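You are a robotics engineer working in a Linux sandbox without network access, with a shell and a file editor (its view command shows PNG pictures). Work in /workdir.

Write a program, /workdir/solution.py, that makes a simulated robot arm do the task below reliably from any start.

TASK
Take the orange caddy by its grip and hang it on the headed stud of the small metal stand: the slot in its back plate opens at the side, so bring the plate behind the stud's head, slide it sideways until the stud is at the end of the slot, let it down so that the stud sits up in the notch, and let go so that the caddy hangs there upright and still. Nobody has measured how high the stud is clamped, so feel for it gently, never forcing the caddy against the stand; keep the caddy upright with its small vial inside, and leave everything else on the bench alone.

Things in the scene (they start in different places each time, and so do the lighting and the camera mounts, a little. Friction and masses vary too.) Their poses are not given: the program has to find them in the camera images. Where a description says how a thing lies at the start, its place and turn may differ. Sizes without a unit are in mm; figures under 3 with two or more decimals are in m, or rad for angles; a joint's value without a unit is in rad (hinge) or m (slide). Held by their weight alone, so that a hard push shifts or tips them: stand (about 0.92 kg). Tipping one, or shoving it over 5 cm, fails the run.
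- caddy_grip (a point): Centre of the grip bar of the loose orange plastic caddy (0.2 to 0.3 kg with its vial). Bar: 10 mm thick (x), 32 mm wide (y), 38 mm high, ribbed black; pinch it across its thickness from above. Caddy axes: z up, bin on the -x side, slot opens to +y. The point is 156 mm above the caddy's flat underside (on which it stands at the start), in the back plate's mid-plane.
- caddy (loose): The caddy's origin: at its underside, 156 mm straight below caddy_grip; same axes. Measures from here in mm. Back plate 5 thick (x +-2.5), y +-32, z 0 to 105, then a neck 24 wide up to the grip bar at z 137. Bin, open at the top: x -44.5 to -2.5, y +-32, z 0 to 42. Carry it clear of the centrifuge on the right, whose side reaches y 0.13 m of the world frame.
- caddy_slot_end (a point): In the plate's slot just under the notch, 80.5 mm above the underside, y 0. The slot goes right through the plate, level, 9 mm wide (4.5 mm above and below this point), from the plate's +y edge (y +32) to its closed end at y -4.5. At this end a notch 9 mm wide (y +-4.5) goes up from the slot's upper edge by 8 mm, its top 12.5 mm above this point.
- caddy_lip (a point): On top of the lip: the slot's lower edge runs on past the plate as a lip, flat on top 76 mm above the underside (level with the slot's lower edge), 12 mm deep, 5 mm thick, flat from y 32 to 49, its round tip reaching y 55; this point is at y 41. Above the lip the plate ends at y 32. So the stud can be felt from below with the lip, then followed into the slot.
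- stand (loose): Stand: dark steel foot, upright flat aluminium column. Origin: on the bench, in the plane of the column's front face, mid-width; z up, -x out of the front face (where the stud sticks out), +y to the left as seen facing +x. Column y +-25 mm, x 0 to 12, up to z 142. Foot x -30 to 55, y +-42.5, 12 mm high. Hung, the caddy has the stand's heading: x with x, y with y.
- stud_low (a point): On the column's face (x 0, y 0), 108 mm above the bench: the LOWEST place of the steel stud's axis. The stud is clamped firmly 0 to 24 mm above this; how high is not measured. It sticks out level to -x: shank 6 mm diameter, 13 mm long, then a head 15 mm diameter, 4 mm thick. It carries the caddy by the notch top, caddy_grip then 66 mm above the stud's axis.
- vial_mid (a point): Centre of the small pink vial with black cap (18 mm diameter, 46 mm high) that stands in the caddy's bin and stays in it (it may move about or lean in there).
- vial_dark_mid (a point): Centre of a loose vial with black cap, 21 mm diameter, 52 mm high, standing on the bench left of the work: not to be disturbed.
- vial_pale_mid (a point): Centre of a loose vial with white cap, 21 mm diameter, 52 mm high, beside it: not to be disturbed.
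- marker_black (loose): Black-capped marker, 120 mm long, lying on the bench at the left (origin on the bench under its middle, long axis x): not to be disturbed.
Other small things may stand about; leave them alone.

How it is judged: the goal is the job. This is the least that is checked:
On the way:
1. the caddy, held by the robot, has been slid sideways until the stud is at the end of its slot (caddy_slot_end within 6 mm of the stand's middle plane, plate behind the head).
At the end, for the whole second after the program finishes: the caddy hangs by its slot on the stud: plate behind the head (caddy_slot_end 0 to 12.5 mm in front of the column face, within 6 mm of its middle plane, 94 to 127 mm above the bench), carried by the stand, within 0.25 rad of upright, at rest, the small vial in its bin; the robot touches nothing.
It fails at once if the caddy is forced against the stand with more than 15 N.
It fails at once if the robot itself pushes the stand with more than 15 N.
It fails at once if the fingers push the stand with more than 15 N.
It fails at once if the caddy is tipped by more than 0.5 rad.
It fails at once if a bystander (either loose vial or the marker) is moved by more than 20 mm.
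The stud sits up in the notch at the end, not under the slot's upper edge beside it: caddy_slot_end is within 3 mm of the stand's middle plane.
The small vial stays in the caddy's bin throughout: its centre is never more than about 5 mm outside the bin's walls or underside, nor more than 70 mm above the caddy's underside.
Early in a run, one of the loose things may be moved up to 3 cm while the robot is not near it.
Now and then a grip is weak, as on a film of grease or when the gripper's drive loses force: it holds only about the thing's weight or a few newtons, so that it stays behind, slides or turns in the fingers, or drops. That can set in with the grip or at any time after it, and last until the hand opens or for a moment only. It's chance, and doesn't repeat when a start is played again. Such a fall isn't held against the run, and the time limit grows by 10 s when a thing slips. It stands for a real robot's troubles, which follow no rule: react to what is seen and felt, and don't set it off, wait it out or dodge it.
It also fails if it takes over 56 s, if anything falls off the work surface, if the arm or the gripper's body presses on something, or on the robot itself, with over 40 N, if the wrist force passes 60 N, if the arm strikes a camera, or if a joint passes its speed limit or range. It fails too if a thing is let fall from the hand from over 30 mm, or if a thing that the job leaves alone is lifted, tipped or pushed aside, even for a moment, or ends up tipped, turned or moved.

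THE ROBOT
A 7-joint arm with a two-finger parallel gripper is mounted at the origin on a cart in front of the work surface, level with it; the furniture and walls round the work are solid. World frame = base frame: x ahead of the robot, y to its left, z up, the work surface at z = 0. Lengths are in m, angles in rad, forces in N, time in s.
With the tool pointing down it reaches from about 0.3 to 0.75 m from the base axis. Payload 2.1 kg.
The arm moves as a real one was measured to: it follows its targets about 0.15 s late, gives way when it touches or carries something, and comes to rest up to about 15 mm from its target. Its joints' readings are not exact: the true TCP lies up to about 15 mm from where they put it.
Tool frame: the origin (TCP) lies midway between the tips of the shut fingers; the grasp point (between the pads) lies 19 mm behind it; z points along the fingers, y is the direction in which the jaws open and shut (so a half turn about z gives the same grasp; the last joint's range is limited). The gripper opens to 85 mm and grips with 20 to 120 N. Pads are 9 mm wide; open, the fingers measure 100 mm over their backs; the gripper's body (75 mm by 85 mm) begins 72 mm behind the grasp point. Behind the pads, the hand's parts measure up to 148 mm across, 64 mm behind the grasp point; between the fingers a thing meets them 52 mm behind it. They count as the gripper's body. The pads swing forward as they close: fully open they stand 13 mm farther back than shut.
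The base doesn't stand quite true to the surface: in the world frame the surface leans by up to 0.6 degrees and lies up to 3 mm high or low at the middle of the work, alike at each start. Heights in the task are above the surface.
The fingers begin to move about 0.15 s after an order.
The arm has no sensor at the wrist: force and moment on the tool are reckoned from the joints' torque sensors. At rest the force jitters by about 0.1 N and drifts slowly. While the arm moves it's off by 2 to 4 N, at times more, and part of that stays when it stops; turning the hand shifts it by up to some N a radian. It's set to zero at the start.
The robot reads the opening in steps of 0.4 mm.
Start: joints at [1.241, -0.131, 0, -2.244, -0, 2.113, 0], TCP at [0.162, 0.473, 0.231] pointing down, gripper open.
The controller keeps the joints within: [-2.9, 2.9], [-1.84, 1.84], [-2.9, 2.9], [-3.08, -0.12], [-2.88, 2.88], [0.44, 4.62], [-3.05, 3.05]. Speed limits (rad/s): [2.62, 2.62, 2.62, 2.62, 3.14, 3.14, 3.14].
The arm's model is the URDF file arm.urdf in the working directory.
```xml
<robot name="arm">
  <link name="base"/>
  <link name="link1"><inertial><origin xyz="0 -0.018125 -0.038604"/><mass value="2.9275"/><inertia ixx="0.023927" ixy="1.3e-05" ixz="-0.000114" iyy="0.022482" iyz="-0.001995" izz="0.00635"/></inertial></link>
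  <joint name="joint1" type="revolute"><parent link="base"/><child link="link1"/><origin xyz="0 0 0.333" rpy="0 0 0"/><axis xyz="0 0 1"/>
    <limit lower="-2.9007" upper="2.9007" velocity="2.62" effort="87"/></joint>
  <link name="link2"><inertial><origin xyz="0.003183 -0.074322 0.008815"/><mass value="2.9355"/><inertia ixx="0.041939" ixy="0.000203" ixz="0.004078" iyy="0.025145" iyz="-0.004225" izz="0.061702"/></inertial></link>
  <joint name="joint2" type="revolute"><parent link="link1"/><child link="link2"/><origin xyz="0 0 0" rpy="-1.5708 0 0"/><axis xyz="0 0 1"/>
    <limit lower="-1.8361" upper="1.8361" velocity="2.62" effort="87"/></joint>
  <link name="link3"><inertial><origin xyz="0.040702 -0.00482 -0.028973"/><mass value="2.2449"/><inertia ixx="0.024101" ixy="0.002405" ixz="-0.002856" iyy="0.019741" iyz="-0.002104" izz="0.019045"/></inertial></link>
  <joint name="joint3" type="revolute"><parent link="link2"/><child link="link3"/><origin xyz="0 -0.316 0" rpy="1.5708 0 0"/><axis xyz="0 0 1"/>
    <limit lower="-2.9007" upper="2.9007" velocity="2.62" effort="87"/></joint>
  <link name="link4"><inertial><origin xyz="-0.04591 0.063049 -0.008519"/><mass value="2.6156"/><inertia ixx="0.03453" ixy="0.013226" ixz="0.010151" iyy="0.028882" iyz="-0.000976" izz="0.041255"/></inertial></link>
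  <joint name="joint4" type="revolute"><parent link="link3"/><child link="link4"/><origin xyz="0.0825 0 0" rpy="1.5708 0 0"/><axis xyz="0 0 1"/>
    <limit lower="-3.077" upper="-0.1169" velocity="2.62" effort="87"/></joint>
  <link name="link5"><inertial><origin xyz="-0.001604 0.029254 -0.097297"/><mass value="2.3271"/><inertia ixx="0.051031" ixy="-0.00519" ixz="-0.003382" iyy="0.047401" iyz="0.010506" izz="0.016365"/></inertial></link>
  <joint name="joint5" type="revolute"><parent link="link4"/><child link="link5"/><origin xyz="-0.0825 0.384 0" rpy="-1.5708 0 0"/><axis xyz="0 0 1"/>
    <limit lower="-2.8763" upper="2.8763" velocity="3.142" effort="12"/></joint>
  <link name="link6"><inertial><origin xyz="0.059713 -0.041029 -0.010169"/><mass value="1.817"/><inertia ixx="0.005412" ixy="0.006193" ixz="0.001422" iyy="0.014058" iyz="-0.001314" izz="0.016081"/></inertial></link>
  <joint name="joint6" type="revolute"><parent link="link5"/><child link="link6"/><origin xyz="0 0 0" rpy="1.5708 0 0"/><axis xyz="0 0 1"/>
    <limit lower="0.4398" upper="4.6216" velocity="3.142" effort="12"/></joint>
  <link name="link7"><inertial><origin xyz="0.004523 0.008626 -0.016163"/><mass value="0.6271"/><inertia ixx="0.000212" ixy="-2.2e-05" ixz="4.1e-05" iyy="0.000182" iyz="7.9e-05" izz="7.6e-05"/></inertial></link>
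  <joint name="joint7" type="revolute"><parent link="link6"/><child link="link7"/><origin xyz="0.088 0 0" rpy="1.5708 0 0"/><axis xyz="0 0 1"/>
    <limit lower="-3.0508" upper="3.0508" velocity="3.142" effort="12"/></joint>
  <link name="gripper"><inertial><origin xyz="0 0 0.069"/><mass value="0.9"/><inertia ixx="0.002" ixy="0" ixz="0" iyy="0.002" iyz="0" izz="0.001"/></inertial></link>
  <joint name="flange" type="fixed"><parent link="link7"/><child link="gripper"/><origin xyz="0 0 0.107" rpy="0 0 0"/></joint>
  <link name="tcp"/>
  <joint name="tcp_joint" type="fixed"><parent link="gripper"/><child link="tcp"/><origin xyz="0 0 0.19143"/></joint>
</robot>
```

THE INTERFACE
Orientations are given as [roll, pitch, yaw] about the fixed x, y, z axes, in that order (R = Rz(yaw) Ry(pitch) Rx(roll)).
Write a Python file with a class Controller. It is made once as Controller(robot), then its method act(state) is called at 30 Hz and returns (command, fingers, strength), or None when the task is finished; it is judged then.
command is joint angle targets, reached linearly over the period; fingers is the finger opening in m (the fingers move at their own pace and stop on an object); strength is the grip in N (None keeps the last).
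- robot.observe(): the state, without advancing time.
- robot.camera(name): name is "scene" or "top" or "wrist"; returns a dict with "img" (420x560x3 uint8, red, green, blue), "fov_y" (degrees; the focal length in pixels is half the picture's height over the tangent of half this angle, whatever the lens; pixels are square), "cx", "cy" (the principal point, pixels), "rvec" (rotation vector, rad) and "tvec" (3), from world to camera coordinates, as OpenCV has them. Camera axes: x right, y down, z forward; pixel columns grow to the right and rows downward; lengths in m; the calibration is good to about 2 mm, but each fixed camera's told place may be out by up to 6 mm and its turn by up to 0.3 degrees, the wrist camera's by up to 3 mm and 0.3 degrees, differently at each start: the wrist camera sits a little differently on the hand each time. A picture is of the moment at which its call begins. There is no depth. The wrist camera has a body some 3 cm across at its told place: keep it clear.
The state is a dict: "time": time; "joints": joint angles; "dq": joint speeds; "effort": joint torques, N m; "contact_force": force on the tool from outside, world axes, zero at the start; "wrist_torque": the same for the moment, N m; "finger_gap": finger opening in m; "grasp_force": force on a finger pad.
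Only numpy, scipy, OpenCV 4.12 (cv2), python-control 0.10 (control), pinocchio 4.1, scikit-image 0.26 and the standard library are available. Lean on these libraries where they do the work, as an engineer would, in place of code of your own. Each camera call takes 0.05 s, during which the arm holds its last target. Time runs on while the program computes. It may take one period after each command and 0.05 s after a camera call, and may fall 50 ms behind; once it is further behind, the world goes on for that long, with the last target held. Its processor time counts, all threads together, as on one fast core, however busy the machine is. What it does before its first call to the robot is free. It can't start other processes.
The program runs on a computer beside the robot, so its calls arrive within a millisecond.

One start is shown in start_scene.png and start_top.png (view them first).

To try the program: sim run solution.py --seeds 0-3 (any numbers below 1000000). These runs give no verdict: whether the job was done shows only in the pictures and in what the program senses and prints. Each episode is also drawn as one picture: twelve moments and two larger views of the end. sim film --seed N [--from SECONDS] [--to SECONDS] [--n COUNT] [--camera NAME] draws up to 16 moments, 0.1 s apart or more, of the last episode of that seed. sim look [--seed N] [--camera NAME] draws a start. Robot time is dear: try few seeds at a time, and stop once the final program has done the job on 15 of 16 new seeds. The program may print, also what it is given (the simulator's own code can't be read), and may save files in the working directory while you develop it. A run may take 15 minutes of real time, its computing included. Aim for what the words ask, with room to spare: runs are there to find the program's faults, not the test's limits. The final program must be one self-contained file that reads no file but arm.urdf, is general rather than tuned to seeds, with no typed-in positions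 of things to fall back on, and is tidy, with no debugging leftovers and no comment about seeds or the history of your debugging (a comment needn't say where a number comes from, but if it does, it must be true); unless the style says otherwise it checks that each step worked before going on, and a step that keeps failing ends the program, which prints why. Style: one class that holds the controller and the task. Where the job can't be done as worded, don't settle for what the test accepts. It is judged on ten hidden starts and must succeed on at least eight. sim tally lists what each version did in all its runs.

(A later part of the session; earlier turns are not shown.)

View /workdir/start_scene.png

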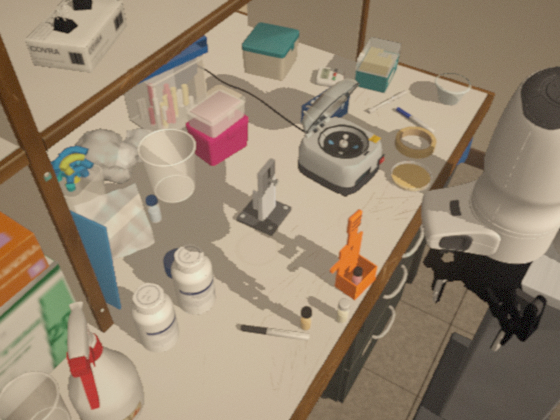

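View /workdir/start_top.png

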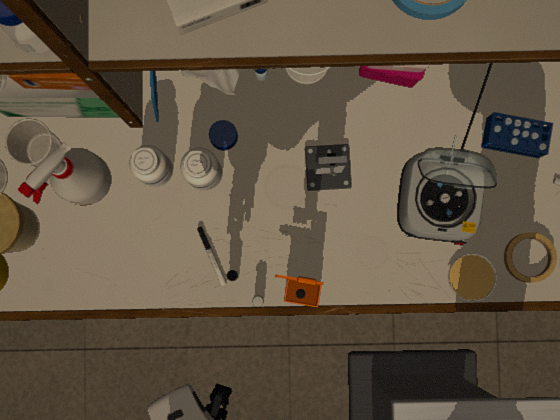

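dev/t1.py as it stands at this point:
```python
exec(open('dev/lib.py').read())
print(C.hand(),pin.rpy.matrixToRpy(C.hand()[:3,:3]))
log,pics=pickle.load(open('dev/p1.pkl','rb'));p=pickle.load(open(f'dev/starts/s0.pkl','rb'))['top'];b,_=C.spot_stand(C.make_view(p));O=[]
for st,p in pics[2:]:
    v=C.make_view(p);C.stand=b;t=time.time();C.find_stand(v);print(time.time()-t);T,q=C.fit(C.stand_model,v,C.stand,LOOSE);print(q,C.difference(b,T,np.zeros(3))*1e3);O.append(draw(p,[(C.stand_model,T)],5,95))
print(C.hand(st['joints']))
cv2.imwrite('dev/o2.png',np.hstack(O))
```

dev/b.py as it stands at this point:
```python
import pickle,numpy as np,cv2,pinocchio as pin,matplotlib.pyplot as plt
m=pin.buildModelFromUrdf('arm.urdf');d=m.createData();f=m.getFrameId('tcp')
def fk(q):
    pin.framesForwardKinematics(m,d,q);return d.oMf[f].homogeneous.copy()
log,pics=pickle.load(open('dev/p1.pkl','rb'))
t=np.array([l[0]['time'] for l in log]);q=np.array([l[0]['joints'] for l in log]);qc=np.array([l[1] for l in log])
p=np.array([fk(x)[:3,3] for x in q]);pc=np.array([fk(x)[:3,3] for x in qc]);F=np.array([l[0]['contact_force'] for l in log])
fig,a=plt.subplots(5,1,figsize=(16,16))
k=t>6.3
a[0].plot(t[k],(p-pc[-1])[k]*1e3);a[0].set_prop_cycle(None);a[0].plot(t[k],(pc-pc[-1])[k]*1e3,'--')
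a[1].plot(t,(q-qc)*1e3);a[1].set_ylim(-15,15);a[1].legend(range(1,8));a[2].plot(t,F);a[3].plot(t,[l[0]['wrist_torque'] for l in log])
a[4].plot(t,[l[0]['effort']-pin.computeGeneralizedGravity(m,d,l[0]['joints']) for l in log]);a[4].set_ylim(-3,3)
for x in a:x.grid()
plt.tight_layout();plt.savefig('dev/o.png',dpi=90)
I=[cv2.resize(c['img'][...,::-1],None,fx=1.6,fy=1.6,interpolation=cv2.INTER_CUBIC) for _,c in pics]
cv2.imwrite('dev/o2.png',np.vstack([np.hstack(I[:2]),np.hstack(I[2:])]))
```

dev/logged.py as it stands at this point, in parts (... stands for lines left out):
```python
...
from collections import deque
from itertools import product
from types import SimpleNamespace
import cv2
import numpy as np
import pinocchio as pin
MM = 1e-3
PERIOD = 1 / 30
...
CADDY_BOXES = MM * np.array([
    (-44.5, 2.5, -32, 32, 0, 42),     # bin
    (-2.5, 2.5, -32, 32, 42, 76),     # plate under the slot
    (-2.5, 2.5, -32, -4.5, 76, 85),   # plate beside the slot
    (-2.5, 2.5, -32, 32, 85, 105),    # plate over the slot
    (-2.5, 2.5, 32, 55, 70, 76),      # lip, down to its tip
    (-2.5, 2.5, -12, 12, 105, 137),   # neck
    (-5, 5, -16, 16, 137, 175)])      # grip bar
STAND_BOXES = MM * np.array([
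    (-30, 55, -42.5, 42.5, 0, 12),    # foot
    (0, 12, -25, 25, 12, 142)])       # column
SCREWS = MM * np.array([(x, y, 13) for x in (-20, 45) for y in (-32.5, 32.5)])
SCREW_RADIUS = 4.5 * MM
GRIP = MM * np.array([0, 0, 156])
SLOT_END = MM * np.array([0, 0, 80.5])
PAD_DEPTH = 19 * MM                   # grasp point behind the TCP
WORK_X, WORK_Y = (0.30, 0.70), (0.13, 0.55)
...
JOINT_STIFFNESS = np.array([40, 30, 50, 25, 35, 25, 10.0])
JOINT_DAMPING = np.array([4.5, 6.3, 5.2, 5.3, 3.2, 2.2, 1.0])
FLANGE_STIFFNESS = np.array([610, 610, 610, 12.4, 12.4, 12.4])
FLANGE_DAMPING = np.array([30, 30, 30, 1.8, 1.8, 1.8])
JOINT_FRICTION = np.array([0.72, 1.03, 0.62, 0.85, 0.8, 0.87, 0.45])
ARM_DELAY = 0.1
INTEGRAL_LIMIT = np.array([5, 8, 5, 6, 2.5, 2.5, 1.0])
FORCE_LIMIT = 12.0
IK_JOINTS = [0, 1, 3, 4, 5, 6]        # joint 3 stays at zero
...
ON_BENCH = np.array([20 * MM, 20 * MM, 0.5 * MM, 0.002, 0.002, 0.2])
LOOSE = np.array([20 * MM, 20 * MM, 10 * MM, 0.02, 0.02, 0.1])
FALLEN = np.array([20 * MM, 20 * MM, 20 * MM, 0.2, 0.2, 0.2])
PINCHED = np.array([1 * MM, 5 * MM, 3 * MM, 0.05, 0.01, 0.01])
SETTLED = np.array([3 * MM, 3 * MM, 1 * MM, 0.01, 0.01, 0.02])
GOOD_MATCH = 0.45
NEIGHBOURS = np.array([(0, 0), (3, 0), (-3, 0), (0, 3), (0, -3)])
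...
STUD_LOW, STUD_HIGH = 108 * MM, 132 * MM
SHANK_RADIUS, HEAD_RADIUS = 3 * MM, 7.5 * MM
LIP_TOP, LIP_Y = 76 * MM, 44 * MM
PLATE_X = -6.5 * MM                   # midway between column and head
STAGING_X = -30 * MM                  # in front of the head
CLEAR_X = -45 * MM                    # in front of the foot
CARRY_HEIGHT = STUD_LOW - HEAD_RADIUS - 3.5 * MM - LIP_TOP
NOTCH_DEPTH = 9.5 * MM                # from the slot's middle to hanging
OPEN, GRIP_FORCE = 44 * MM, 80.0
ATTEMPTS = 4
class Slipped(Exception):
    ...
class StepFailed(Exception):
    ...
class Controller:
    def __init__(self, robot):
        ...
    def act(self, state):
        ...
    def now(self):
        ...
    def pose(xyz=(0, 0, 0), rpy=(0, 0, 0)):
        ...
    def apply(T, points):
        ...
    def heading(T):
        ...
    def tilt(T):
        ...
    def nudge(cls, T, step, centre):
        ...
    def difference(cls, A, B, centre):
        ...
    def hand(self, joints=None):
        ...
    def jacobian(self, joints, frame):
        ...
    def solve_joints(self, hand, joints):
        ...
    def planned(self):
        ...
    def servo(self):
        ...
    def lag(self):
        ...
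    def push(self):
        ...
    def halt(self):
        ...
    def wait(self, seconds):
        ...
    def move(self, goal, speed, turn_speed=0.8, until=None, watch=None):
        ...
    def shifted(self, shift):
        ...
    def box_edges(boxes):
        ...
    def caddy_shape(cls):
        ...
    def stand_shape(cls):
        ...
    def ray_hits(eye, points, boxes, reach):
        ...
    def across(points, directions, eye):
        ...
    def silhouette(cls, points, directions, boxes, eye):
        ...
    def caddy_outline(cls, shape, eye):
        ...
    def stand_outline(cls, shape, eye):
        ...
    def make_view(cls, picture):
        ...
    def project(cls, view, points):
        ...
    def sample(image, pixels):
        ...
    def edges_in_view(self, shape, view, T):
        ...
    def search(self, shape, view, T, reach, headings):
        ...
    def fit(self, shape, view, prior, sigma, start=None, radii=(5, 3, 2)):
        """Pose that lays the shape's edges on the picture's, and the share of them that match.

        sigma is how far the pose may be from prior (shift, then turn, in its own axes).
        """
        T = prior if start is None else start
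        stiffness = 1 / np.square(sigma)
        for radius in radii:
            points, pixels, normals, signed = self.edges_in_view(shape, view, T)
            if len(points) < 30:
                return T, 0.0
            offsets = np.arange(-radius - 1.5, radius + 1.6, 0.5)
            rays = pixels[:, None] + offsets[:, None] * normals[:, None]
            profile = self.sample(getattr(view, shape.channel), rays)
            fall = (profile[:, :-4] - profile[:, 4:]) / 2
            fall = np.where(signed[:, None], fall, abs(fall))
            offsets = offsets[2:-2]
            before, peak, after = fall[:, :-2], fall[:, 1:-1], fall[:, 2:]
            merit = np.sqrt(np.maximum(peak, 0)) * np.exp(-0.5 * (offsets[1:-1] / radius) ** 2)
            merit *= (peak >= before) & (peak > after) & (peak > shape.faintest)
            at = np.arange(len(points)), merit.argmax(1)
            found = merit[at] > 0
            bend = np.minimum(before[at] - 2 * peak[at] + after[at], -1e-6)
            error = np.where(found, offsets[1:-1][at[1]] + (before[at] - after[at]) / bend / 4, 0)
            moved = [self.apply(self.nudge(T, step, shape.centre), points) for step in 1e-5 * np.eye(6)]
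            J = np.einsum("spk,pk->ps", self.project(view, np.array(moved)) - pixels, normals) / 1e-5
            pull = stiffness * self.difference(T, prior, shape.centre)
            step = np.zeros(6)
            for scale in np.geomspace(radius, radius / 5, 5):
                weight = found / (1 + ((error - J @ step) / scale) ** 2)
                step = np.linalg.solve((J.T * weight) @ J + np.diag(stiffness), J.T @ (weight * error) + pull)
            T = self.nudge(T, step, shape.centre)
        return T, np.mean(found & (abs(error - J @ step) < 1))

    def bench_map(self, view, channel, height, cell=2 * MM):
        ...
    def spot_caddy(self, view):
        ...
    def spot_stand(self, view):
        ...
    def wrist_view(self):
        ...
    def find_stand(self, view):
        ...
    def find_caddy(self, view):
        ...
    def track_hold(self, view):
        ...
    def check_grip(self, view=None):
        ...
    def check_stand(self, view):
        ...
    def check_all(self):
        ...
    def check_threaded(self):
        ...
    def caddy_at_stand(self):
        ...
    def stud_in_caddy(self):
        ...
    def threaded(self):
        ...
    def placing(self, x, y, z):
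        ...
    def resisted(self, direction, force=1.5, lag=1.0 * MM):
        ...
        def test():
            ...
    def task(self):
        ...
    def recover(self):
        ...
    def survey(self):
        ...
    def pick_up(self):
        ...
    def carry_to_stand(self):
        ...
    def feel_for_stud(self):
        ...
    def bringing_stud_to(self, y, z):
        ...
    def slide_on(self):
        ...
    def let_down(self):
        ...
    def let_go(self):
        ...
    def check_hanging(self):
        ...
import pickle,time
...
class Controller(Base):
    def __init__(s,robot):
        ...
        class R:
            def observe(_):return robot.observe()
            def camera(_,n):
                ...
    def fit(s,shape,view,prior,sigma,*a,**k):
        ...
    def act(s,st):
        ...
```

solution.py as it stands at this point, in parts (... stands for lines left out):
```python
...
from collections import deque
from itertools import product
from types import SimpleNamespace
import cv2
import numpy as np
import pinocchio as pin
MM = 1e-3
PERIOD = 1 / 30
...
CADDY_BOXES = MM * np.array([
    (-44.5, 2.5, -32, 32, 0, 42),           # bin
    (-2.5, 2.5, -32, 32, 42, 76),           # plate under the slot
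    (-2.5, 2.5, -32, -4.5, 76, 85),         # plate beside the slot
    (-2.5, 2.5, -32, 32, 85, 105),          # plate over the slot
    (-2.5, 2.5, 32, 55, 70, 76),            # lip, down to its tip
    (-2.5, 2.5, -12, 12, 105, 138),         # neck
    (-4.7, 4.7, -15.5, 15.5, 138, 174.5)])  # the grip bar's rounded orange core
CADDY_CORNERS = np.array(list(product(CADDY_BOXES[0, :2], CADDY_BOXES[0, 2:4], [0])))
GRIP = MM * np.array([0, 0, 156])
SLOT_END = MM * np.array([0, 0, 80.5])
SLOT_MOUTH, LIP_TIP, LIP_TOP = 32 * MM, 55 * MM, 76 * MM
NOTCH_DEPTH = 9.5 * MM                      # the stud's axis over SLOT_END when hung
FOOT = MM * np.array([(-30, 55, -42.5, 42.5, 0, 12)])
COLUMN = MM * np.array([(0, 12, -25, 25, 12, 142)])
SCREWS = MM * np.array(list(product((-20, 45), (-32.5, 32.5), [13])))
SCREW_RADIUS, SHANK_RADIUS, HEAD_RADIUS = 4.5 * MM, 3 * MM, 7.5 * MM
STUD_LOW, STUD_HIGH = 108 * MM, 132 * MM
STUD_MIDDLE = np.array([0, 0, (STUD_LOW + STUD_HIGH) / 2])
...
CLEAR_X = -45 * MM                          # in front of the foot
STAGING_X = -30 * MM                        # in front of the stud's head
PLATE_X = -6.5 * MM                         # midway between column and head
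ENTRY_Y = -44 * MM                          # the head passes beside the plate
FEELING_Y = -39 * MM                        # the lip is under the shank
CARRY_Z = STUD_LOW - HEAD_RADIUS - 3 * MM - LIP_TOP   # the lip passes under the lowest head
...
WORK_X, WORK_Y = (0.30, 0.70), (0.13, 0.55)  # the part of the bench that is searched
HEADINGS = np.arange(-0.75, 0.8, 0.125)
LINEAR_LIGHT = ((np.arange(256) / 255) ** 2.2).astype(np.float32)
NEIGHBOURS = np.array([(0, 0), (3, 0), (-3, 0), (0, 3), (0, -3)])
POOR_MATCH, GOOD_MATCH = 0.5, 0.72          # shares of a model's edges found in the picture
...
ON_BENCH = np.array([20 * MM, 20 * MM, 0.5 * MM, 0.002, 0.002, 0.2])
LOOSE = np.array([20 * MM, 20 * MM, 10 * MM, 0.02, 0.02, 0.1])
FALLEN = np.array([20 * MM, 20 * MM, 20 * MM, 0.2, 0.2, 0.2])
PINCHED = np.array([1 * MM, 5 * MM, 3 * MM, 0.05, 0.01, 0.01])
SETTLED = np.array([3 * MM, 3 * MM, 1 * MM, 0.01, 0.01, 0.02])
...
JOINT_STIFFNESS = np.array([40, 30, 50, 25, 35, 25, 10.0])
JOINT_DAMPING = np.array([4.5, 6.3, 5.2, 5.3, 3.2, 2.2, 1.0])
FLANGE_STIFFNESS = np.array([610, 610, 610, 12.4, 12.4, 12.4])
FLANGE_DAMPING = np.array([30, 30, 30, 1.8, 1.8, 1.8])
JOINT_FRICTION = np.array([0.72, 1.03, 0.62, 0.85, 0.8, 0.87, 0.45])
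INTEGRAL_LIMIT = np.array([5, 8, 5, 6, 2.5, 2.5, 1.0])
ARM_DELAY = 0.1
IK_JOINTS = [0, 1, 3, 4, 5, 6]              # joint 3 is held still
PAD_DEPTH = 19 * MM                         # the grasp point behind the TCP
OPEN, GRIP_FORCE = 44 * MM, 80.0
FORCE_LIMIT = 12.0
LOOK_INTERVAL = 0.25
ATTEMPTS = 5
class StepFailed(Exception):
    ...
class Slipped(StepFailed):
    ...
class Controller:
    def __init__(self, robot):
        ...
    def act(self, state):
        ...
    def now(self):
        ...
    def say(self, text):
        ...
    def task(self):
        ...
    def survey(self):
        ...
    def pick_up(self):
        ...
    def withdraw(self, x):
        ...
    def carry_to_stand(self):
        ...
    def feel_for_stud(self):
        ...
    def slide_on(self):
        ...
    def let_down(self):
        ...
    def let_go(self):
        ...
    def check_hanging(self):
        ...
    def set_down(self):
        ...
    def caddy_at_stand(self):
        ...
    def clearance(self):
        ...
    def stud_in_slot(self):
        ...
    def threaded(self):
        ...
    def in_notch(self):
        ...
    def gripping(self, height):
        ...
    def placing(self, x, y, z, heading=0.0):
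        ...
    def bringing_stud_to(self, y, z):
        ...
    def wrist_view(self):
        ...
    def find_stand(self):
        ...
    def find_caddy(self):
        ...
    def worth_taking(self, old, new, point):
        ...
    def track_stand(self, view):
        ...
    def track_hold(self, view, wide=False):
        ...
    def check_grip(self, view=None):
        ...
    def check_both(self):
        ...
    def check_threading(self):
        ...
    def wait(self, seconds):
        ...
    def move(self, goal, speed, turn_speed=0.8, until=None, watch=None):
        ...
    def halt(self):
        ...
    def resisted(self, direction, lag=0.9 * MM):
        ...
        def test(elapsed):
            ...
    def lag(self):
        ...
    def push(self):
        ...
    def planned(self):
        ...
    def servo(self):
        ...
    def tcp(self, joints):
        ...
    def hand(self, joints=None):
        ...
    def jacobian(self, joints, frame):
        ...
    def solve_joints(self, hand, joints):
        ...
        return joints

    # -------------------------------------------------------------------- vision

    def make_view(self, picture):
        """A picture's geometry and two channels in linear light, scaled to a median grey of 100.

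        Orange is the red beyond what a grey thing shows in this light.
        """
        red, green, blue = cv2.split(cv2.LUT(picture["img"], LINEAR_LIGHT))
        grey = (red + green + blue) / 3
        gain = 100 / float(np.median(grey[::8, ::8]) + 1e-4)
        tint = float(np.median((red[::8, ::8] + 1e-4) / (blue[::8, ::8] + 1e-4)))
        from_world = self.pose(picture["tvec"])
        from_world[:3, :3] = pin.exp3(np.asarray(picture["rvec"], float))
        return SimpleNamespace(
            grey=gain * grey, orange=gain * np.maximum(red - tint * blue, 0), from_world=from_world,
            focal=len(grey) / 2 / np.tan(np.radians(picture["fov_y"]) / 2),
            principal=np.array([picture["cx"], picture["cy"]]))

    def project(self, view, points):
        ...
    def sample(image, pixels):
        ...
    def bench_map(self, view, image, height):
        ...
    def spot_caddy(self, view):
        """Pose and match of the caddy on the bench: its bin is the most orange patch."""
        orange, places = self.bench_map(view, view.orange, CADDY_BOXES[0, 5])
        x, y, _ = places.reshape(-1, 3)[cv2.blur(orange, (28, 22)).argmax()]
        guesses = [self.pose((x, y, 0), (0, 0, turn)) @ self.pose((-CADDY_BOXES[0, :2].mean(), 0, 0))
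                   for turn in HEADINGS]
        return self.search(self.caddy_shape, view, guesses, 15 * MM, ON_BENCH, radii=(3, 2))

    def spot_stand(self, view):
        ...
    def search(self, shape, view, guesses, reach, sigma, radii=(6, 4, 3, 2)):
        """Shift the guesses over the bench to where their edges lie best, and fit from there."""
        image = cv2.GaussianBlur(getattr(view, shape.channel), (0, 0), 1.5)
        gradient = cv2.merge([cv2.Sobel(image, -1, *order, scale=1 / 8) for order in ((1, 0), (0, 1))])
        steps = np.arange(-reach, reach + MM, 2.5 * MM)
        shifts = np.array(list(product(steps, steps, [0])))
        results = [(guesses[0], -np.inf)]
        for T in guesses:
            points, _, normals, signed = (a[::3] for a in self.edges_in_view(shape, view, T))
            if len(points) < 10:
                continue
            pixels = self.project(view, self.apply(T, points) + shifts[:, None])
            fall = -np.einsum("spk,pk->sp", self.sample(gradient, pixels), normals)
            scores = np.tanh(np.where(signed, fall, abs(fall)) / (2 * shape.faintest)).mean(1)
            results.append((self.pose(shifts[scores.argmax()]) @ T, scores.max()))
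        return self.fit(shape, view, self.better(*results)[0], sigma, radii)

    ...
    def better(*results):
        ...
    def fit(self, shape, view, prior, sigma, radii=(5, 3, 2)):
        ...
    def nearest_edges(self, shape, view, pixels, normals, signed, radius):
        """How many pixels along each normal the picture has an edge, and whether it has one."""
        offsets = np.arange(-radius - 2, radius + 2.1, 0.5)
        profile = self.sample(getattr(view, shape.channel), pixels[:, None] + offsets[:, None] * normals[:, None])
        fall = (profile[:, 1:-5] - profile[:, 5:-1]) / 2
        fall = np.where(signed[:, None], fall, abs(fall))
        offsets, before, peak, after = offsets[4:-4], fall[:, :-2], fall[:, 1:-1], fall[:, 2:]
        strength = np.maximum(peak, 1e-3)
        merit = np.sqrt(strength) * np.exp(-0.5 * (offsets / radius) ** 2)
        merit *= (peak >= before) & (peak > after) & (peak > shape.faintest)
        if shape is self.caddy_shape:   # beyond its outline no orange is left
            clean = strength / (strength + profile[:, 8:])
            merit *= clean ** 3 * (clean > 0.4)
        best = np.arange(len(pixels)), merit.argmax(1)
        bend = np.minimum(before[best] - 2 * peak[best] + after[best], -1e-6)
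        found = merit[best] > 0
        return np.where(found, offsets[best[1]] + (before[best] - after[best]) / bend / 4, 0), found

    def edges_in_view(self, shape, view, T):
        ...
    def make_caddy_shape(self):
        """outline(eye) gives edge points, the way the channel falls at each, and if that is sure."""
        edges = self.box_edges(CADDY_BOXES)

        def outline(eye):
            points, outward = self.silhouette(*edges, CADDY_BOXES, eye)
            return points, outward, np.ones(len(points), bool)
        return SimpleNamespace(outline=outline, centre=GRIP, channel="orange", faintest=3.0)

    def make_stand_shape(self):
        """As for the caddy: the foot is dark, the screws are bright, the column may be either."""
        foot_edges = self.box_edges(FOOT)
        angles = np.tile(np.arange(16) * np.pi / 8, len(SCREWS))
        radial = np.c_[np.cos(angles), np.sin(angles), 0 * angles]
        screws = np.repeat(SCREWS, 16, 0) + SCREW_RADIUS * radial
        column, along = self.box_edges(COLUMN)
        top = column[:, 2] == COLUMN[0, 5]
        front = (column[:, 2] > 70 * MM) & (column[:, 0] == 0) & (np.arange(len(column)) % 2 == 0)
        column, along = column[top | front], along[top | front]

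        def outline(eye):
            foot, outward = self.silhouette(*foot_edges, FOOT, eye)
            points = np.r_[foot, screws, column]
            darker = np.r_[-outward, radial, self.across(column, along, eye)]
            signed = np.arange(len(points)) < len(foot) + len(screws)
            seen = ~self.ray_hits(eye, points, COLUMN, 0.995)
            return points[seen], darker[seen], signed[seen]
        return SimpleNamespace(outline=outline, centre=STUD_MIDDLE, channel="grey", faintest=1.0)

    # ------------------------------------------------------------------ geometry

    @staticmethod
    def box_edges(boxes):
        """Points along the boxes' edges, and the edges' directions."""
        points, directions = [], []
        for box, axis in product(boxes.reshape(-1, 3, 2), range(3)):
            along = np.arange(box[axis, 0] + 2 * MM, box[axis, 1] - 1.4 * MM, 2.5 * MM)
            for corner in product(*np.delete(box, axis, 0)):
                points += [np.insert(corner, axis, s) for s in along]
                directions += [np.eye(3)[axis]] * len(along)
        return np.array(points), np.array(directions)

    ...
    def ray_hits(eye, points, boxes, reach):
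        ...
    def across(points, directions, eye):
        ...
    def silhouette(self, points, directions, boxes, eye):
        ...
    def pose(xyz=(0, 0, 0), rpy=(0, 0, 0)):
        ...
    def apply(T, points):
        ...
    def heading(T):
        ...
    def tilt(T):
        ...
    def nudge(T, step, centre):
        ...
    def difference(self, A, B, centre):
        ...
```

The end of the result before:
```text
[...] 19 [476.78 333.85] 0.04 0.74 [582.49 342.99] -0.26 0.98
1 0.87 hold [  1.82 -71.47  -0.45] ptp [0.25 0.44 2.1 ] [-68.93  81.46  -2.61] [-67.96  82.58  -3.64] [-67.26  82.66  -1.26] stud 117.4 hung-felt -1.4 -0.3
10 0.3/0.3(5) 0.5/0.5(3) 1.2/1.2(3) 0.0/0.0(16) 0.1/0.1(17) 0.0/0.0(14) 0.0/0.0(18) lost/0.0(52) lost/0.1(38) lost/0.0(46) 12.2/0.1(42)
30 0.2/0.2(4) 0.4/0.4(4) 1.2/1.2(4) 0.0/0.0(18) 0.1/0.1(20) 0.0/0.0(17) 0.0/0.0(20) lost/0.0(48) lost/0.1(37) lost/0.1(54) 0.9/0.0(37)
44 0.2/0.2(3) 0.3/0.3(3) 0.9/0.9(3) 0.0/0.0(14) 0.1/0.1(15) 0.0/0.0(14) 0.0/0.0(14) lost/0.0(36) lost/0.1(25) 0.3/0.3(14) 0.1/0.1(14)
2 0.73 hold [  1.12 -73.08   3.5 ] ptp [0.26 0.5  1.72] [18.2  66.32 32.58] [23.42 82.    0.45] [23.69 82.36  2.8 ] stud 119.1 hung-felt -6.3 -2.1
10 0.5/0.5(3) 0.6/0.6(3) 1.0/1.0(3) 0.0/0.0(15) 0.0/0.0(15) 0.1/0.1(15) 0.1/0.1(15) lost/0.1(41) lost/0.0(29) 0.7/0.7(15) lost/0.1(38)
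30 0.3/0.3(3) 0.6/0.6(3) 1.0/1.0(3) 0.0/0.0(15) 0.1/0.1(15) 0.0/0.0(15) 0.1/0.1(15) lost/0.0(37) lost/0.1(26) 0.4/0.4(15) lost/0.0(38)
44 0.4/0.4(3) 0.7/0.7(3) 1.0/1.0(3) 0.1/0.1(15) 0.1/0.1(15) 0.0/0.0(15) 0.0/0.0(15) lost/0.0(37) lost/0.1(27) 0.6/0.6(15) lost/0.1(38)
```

```bash
cd /workdir; cat > dev/t5.py <<'E'
exec(open('dev/lib.py').read())
L,P,F=load(2);O=[];O2=[]
for p,T in [(P[i][2],[f[3] for f in F if f[0]==i and f[1]=='orange'][-1]) for i in (2,len(P)-1)]+[(pickle.load(open(f'dev/starts/s18.pkl','rb'))['top'],None)]:
    v=C.make_view(p)
    T,m=C.fit(C.caddy_shape,v,T,FALLEN,radii=(8,5,3,2)) if T is not None else C.spot_caddy(v);print(m)
    z=(5,90) if len(O)<2 else (15,30)
    O.append(draw(p,[(C.caddy_shape,T)],*z)[:,150:750]);
    _,px,n,sg=C.edges_in_view(C.caddy_shape,v,T);e,f=C.nearest_edges(C.caddy_shape,v,px,n,sg,5);q=px+e[:,None]*n
    im=cv2.resize(cv2.cvtColor(np.clip(v.orange*2,0,255).astype('u1'),cv2.COLOR_GRAY2BGR),None,fx=z[0],fy=z[0],interpolation=cv2.INTER_CUBIC)
    for a in q[f]:cv2.circle(im,tuple(np.round((a+.5)*z[0]-.5).astype(int)),2,(0,0,255),-1)
    c=(px.mean(0)*z[0]).astype(int);O2.append(im[c[1]-450:c[1]+450,c[0]-300:c[0]+300])
cv2.imwrite('dev/o2.png',np.vstack([np.hstack(O),np.hstack(O2)]))
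E
python dev/t5.py
```

View /workdir/dev/o2.png

```text
0.7283950617283951
0.9659090909090909
0.6302083333333334
```

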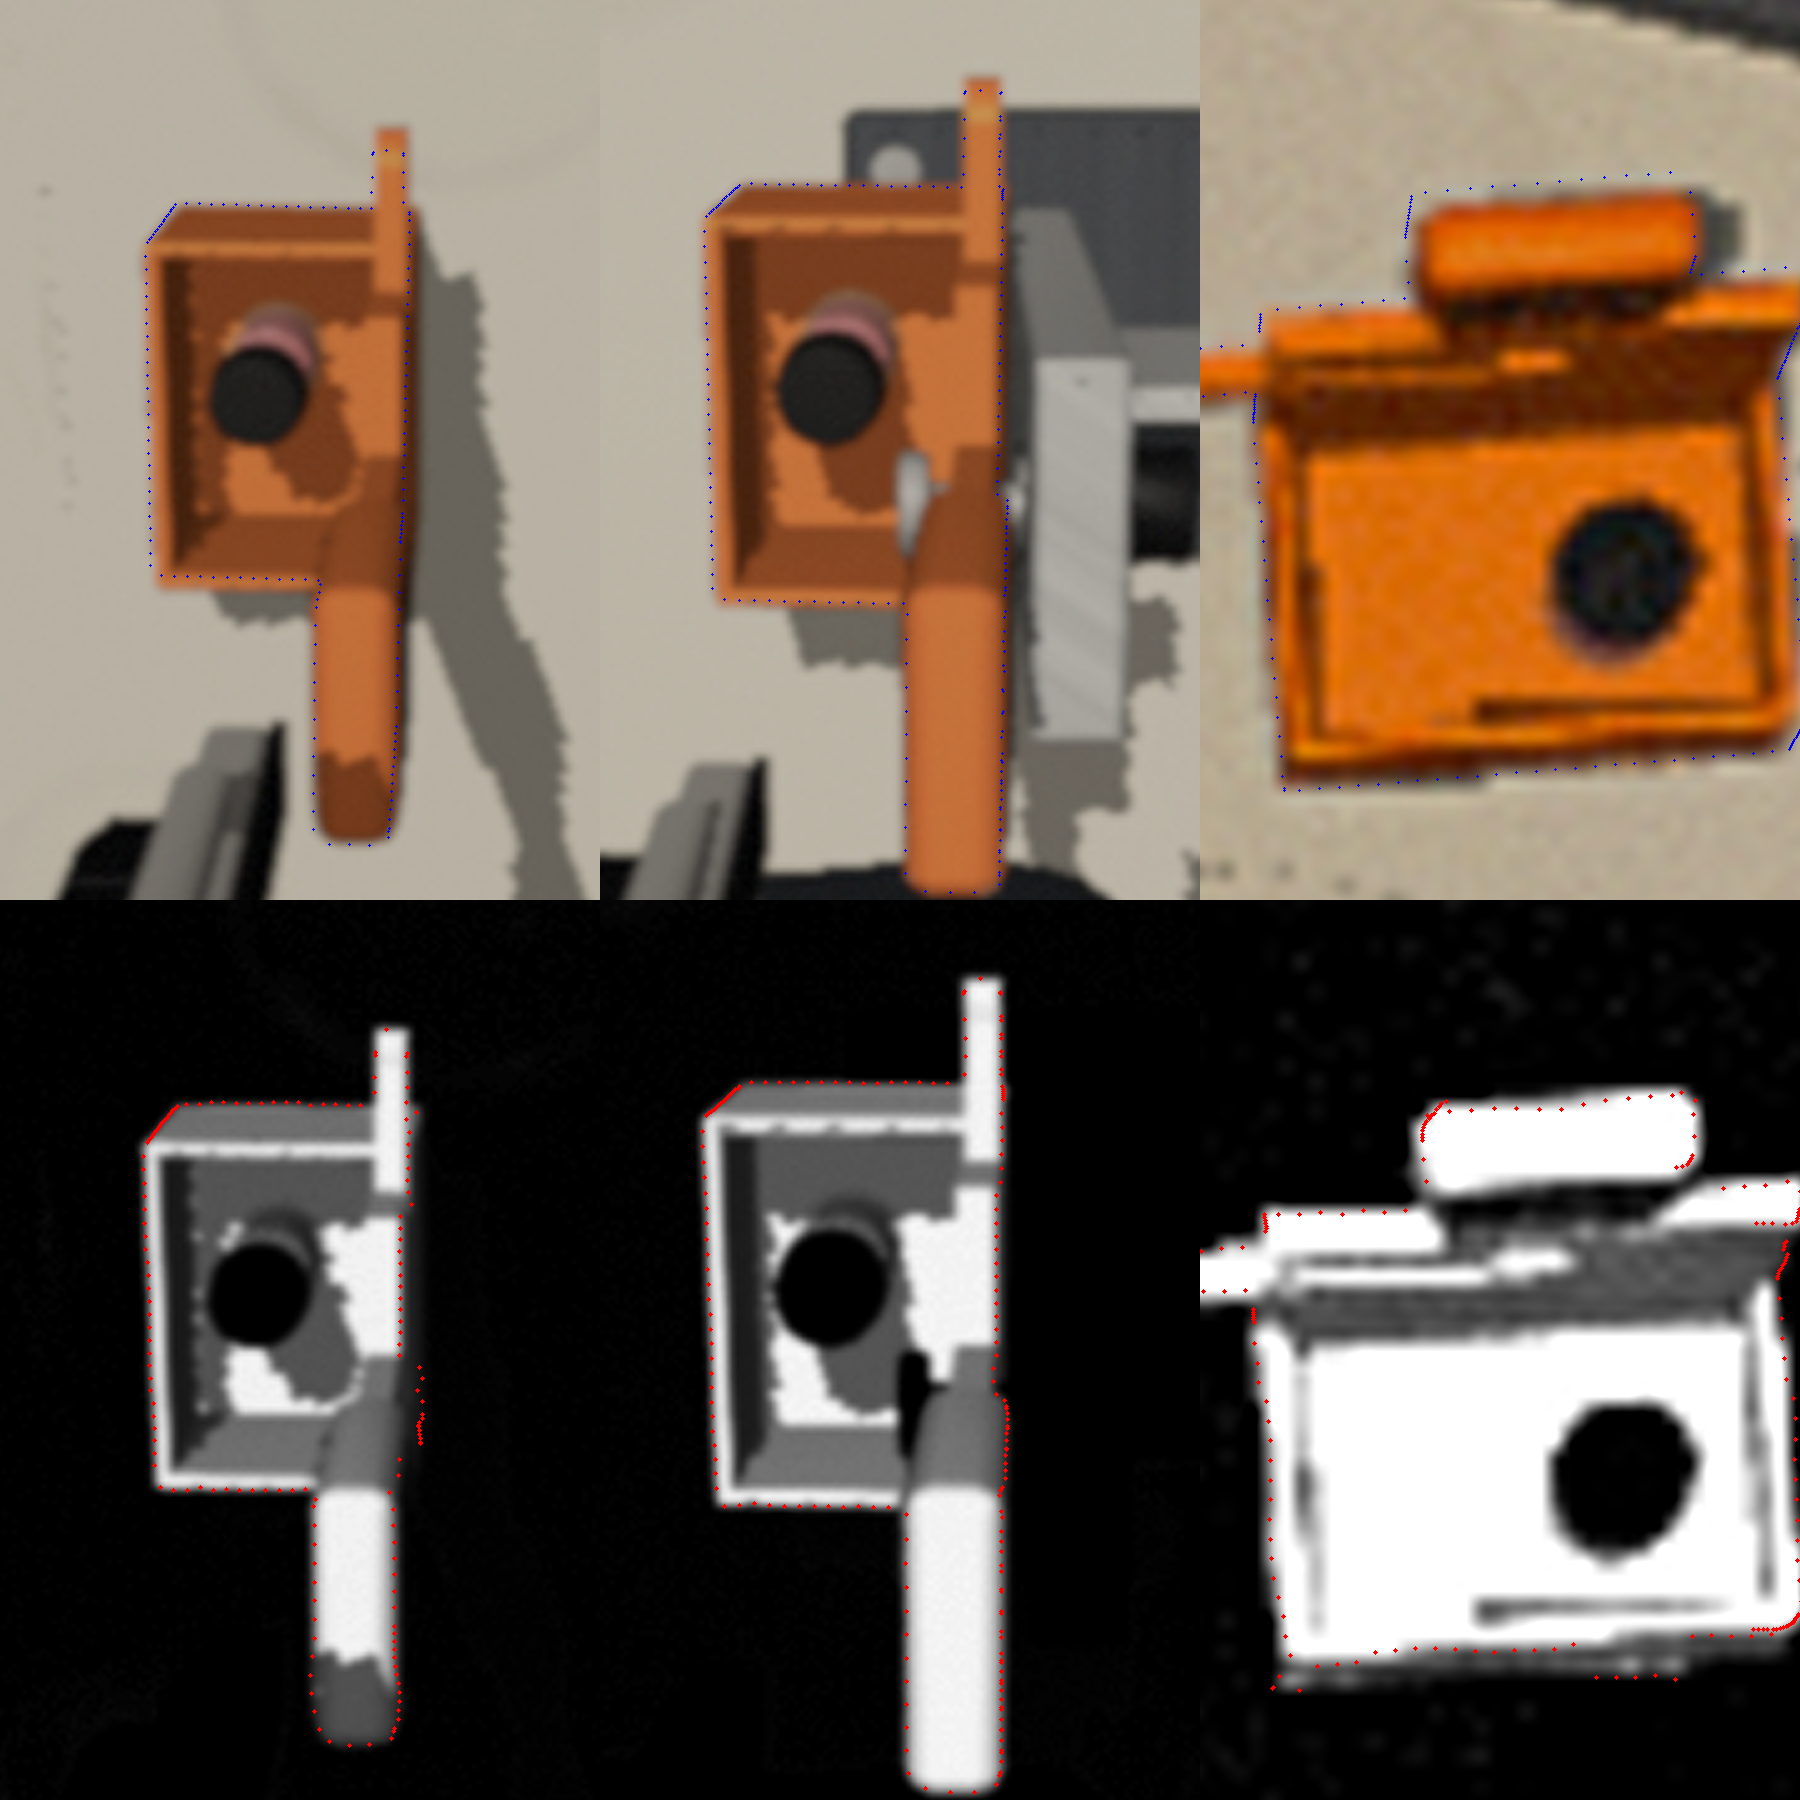

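```bash
cd /workdir; python - <<'E'
s=open('solution.py').read()
def R(a,b):
    global s
    assert s.count(a)==1,a
    s=s.replace(a,b)
R("orange=gain * np.maximum(red - tint * blue, 0)","orange=gain * (red - 1.25 * tint * blue)")
R("Orange is the red beyond what a grey thing shows in this light.","Orange is the red beyond what a grey thing shows in this light; grey comes out negative.")
R("cv2.GaussianBlur(getattr(view, shape.channel), (0, 0), 1.5)","cv2.GaussianBlur(np.maximum(getattr(view, shape.channel), 0), (0, 0), 1.5)")
R("self.bench_map(view, view.orange, CADDY","self.bench_map(view, np.maximum(view.orange, 0), CADDY")
R('''        strength = np.maximum(peak, 1e-3)
        merit = np.sqrt(strength) *''','''        merit = np.sqrt(np.maximum(peak, 0)) *''')
R('''        if shape is self.caddy_shape:   # beyond its outline no orange is left
            clean = strength / (strength + profile[:, 8:])
            merit *= clean ** 3 * (clean > 0.4)
''','''        if shape is self.caddy_shape:   # orange within its outline, none beyond
            merit *= (profile[:, :-8] > 2) & (profile[:, 8:] < 1 + 0.1 * peak)
''')
R('channel="orange", faintest=3.0','channel="orange", faintest=2.0')
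R("self.box_edges(CADDY_BOXES)","self.box_edges(CADDY_BOXES, MM * np.array([1.0, 2.5, 6.0]))")
R("        foot_edges = self.box_edges(FOOT)","        spacing = MM * np.array([2.5, 2.5, 5.0])\n        foot_edges = self.box_edges(FOOT, spacing)")
R("self.box_edges(COLUMN)","self.box_edges(COLUMN, spacing)")
R(" & (np.arange(len(column)) % 2 == 0)","")
R('''box_edges(boxes):
        """Points along the boxes' edges, and''','''box_edges(boxes, spacing):
        """Points along the boxes' edges, spaced as given for each axis, and''')
R("np.arange(box[axis, 0] + 2 * MM, box[axis, 1] - 1.4 * MM, 2.5 * MM)","np.linspace(*box[axis], round(np.ptp(box[axis]) / spacing[axis]) + 1)[1:-1]")
open('solution.py','w').write(s)
E
OMP_NUM_THREADS=1 python dev/t4.py
```

```text
0 [407.7 436.2] 0.18 0.96 [599.76 360.35] -0.29 0.99
1 [418.  192.2] -0.07 0.95 [530.98 302.38] 0.22 0.95
2 [529.7  281.09] -0.37 0.87 [603.03 224.33] -0.25 0.90
3 [424.01 226.08] -0.26 0.86 [582.2  369.24] 0.02 0.98
4 [416.36 232.76] -0.26 0.72 [524.26 287.19] -0.26 0.97
5 [388.41 303.34] -0.36 0.62 [559.91 320.71] -0.15 0.97
6 [396.49 248.12] -0.13 0.95 [536.42 339.93] -0.09 0.98
7 [521.67 280.74] 0.28 0.64 [604.18 297.87] -0.17 0.96
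8 [461.67 218.82] -0.10 0.70 [594.69 356.16] 0.13 0.97
9 [534.53 368.18] 0.33 0.82 [592.82 272.95] 0.12 0.95
10 [380.01 237.03] 0.26 0.70 [507.58 409.52] -0.22 0.97
11 [493.96 249.49] -0.29 0.87 [602.58 281.2 ] -0.28 0.92
12 [412.34 279.4 ] -0.30 0.96 [528.8  382.24] -0.21 0.97
13 [440.3  332.49] -0.40 0.94 [528.19 395.26] -0.16 0.95
14 [484.47 378.51] 0.18 0.92 [575.08 330.2 ] 0.18 0.99
15 [525.01 219.77] -0.13 0.66 [585.07 362.68] -0.27 0.98
16 [393.57 232.29] 0.28 0.73 [587.9  357.09] -0.11 1.00
17 [368.62 321.33] 0.08 0.91 [594.14 354.11] -0.10 0.98
18 [529.78 317.35] 0.06 0.84 [610.94 294.9 ] -0.25 0.99
19 [476.52 333.95] 0.04 0.92 [582.5  342.99] -0.26 0.99
1 0.83 hold [  1.79 -71.53  -0.32] ptp [0.45 0.73 2.65] [-68.68  82.16  -3.32] [-68.01  82.35  -2.74] [-67.27  82.49  -0.93] stud 117.4 hung-felt -0.3 0.2
10 0.0/0.0(4) 0.1/0.1(6) 0.6/0.6(6) 0.0/0.0(25) 0.0/0.0(14) 0.0/0.0(6) 0.0/0.0(25) lost/0.0(64) 0.0/0.0(21) 0.0/0.0(26) lost/0.0(46)
30 0.2/0.2(6) 0.1/0.1(6) 0.6/0.6(6) 0.0/0.0(22) 0.0/0.0(26) 0.4/0.4(5) 0.0/0.0(15) lost/0.0(62) 0.0/0.0(24) 24.2/0.0(57) 0.0/0.0(26)
44 0.0/0.0(6) 0.0/0.0(4) 0.6/0.6(4) 0.0/0.0(20) 0.0/0.0(24) 0.1/0.1(6) 0.0/0.0(23) lost/0.0(64) lost/0.0(28) 0.0/0.0(26) 0.1/0.1(21)
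2 0.80 hold [  1.4  -72.44   0.71] ptp [0.28 0.45 2.89] [23.81 83.31 -0.05] [23.74 82.8  -0.86] [24.08 83.12  0.18] stud 119.6 hung-felt -0.7 0.2
10 0.0/0.0(6) 0.0/0.0(5) 0.6/0.6(3) 0.1/0.1(20) 0.0/0.0(25) 0.1/0.1(6) 0.0/0.0(17) lost/0.0(58) lost/0.0(34) 0.1/0.1(27) lost/0.0(52)
30 0.0/0.0(6) 0.2/0.2(6) 0.6/0.6(6) 0.1/0.1(23) 0.0/0.0(26) 0.1/0.1(5) 0.1/0.1(21) lost/0.1(63) lost/0.0(44) 23.1/0.0(45) lost/0.0(55)
44 0.1/0.1(3) 0.2/0.2(3) 0.5/0.5(3) 0.0/0.0(17) 0.0/0.0(15) 0.1/0.1(4) 0.0/0.0(16) lost/0.0(49) lost/0.0(39) 0.1/0.1(22) lost/0.0(46)
```

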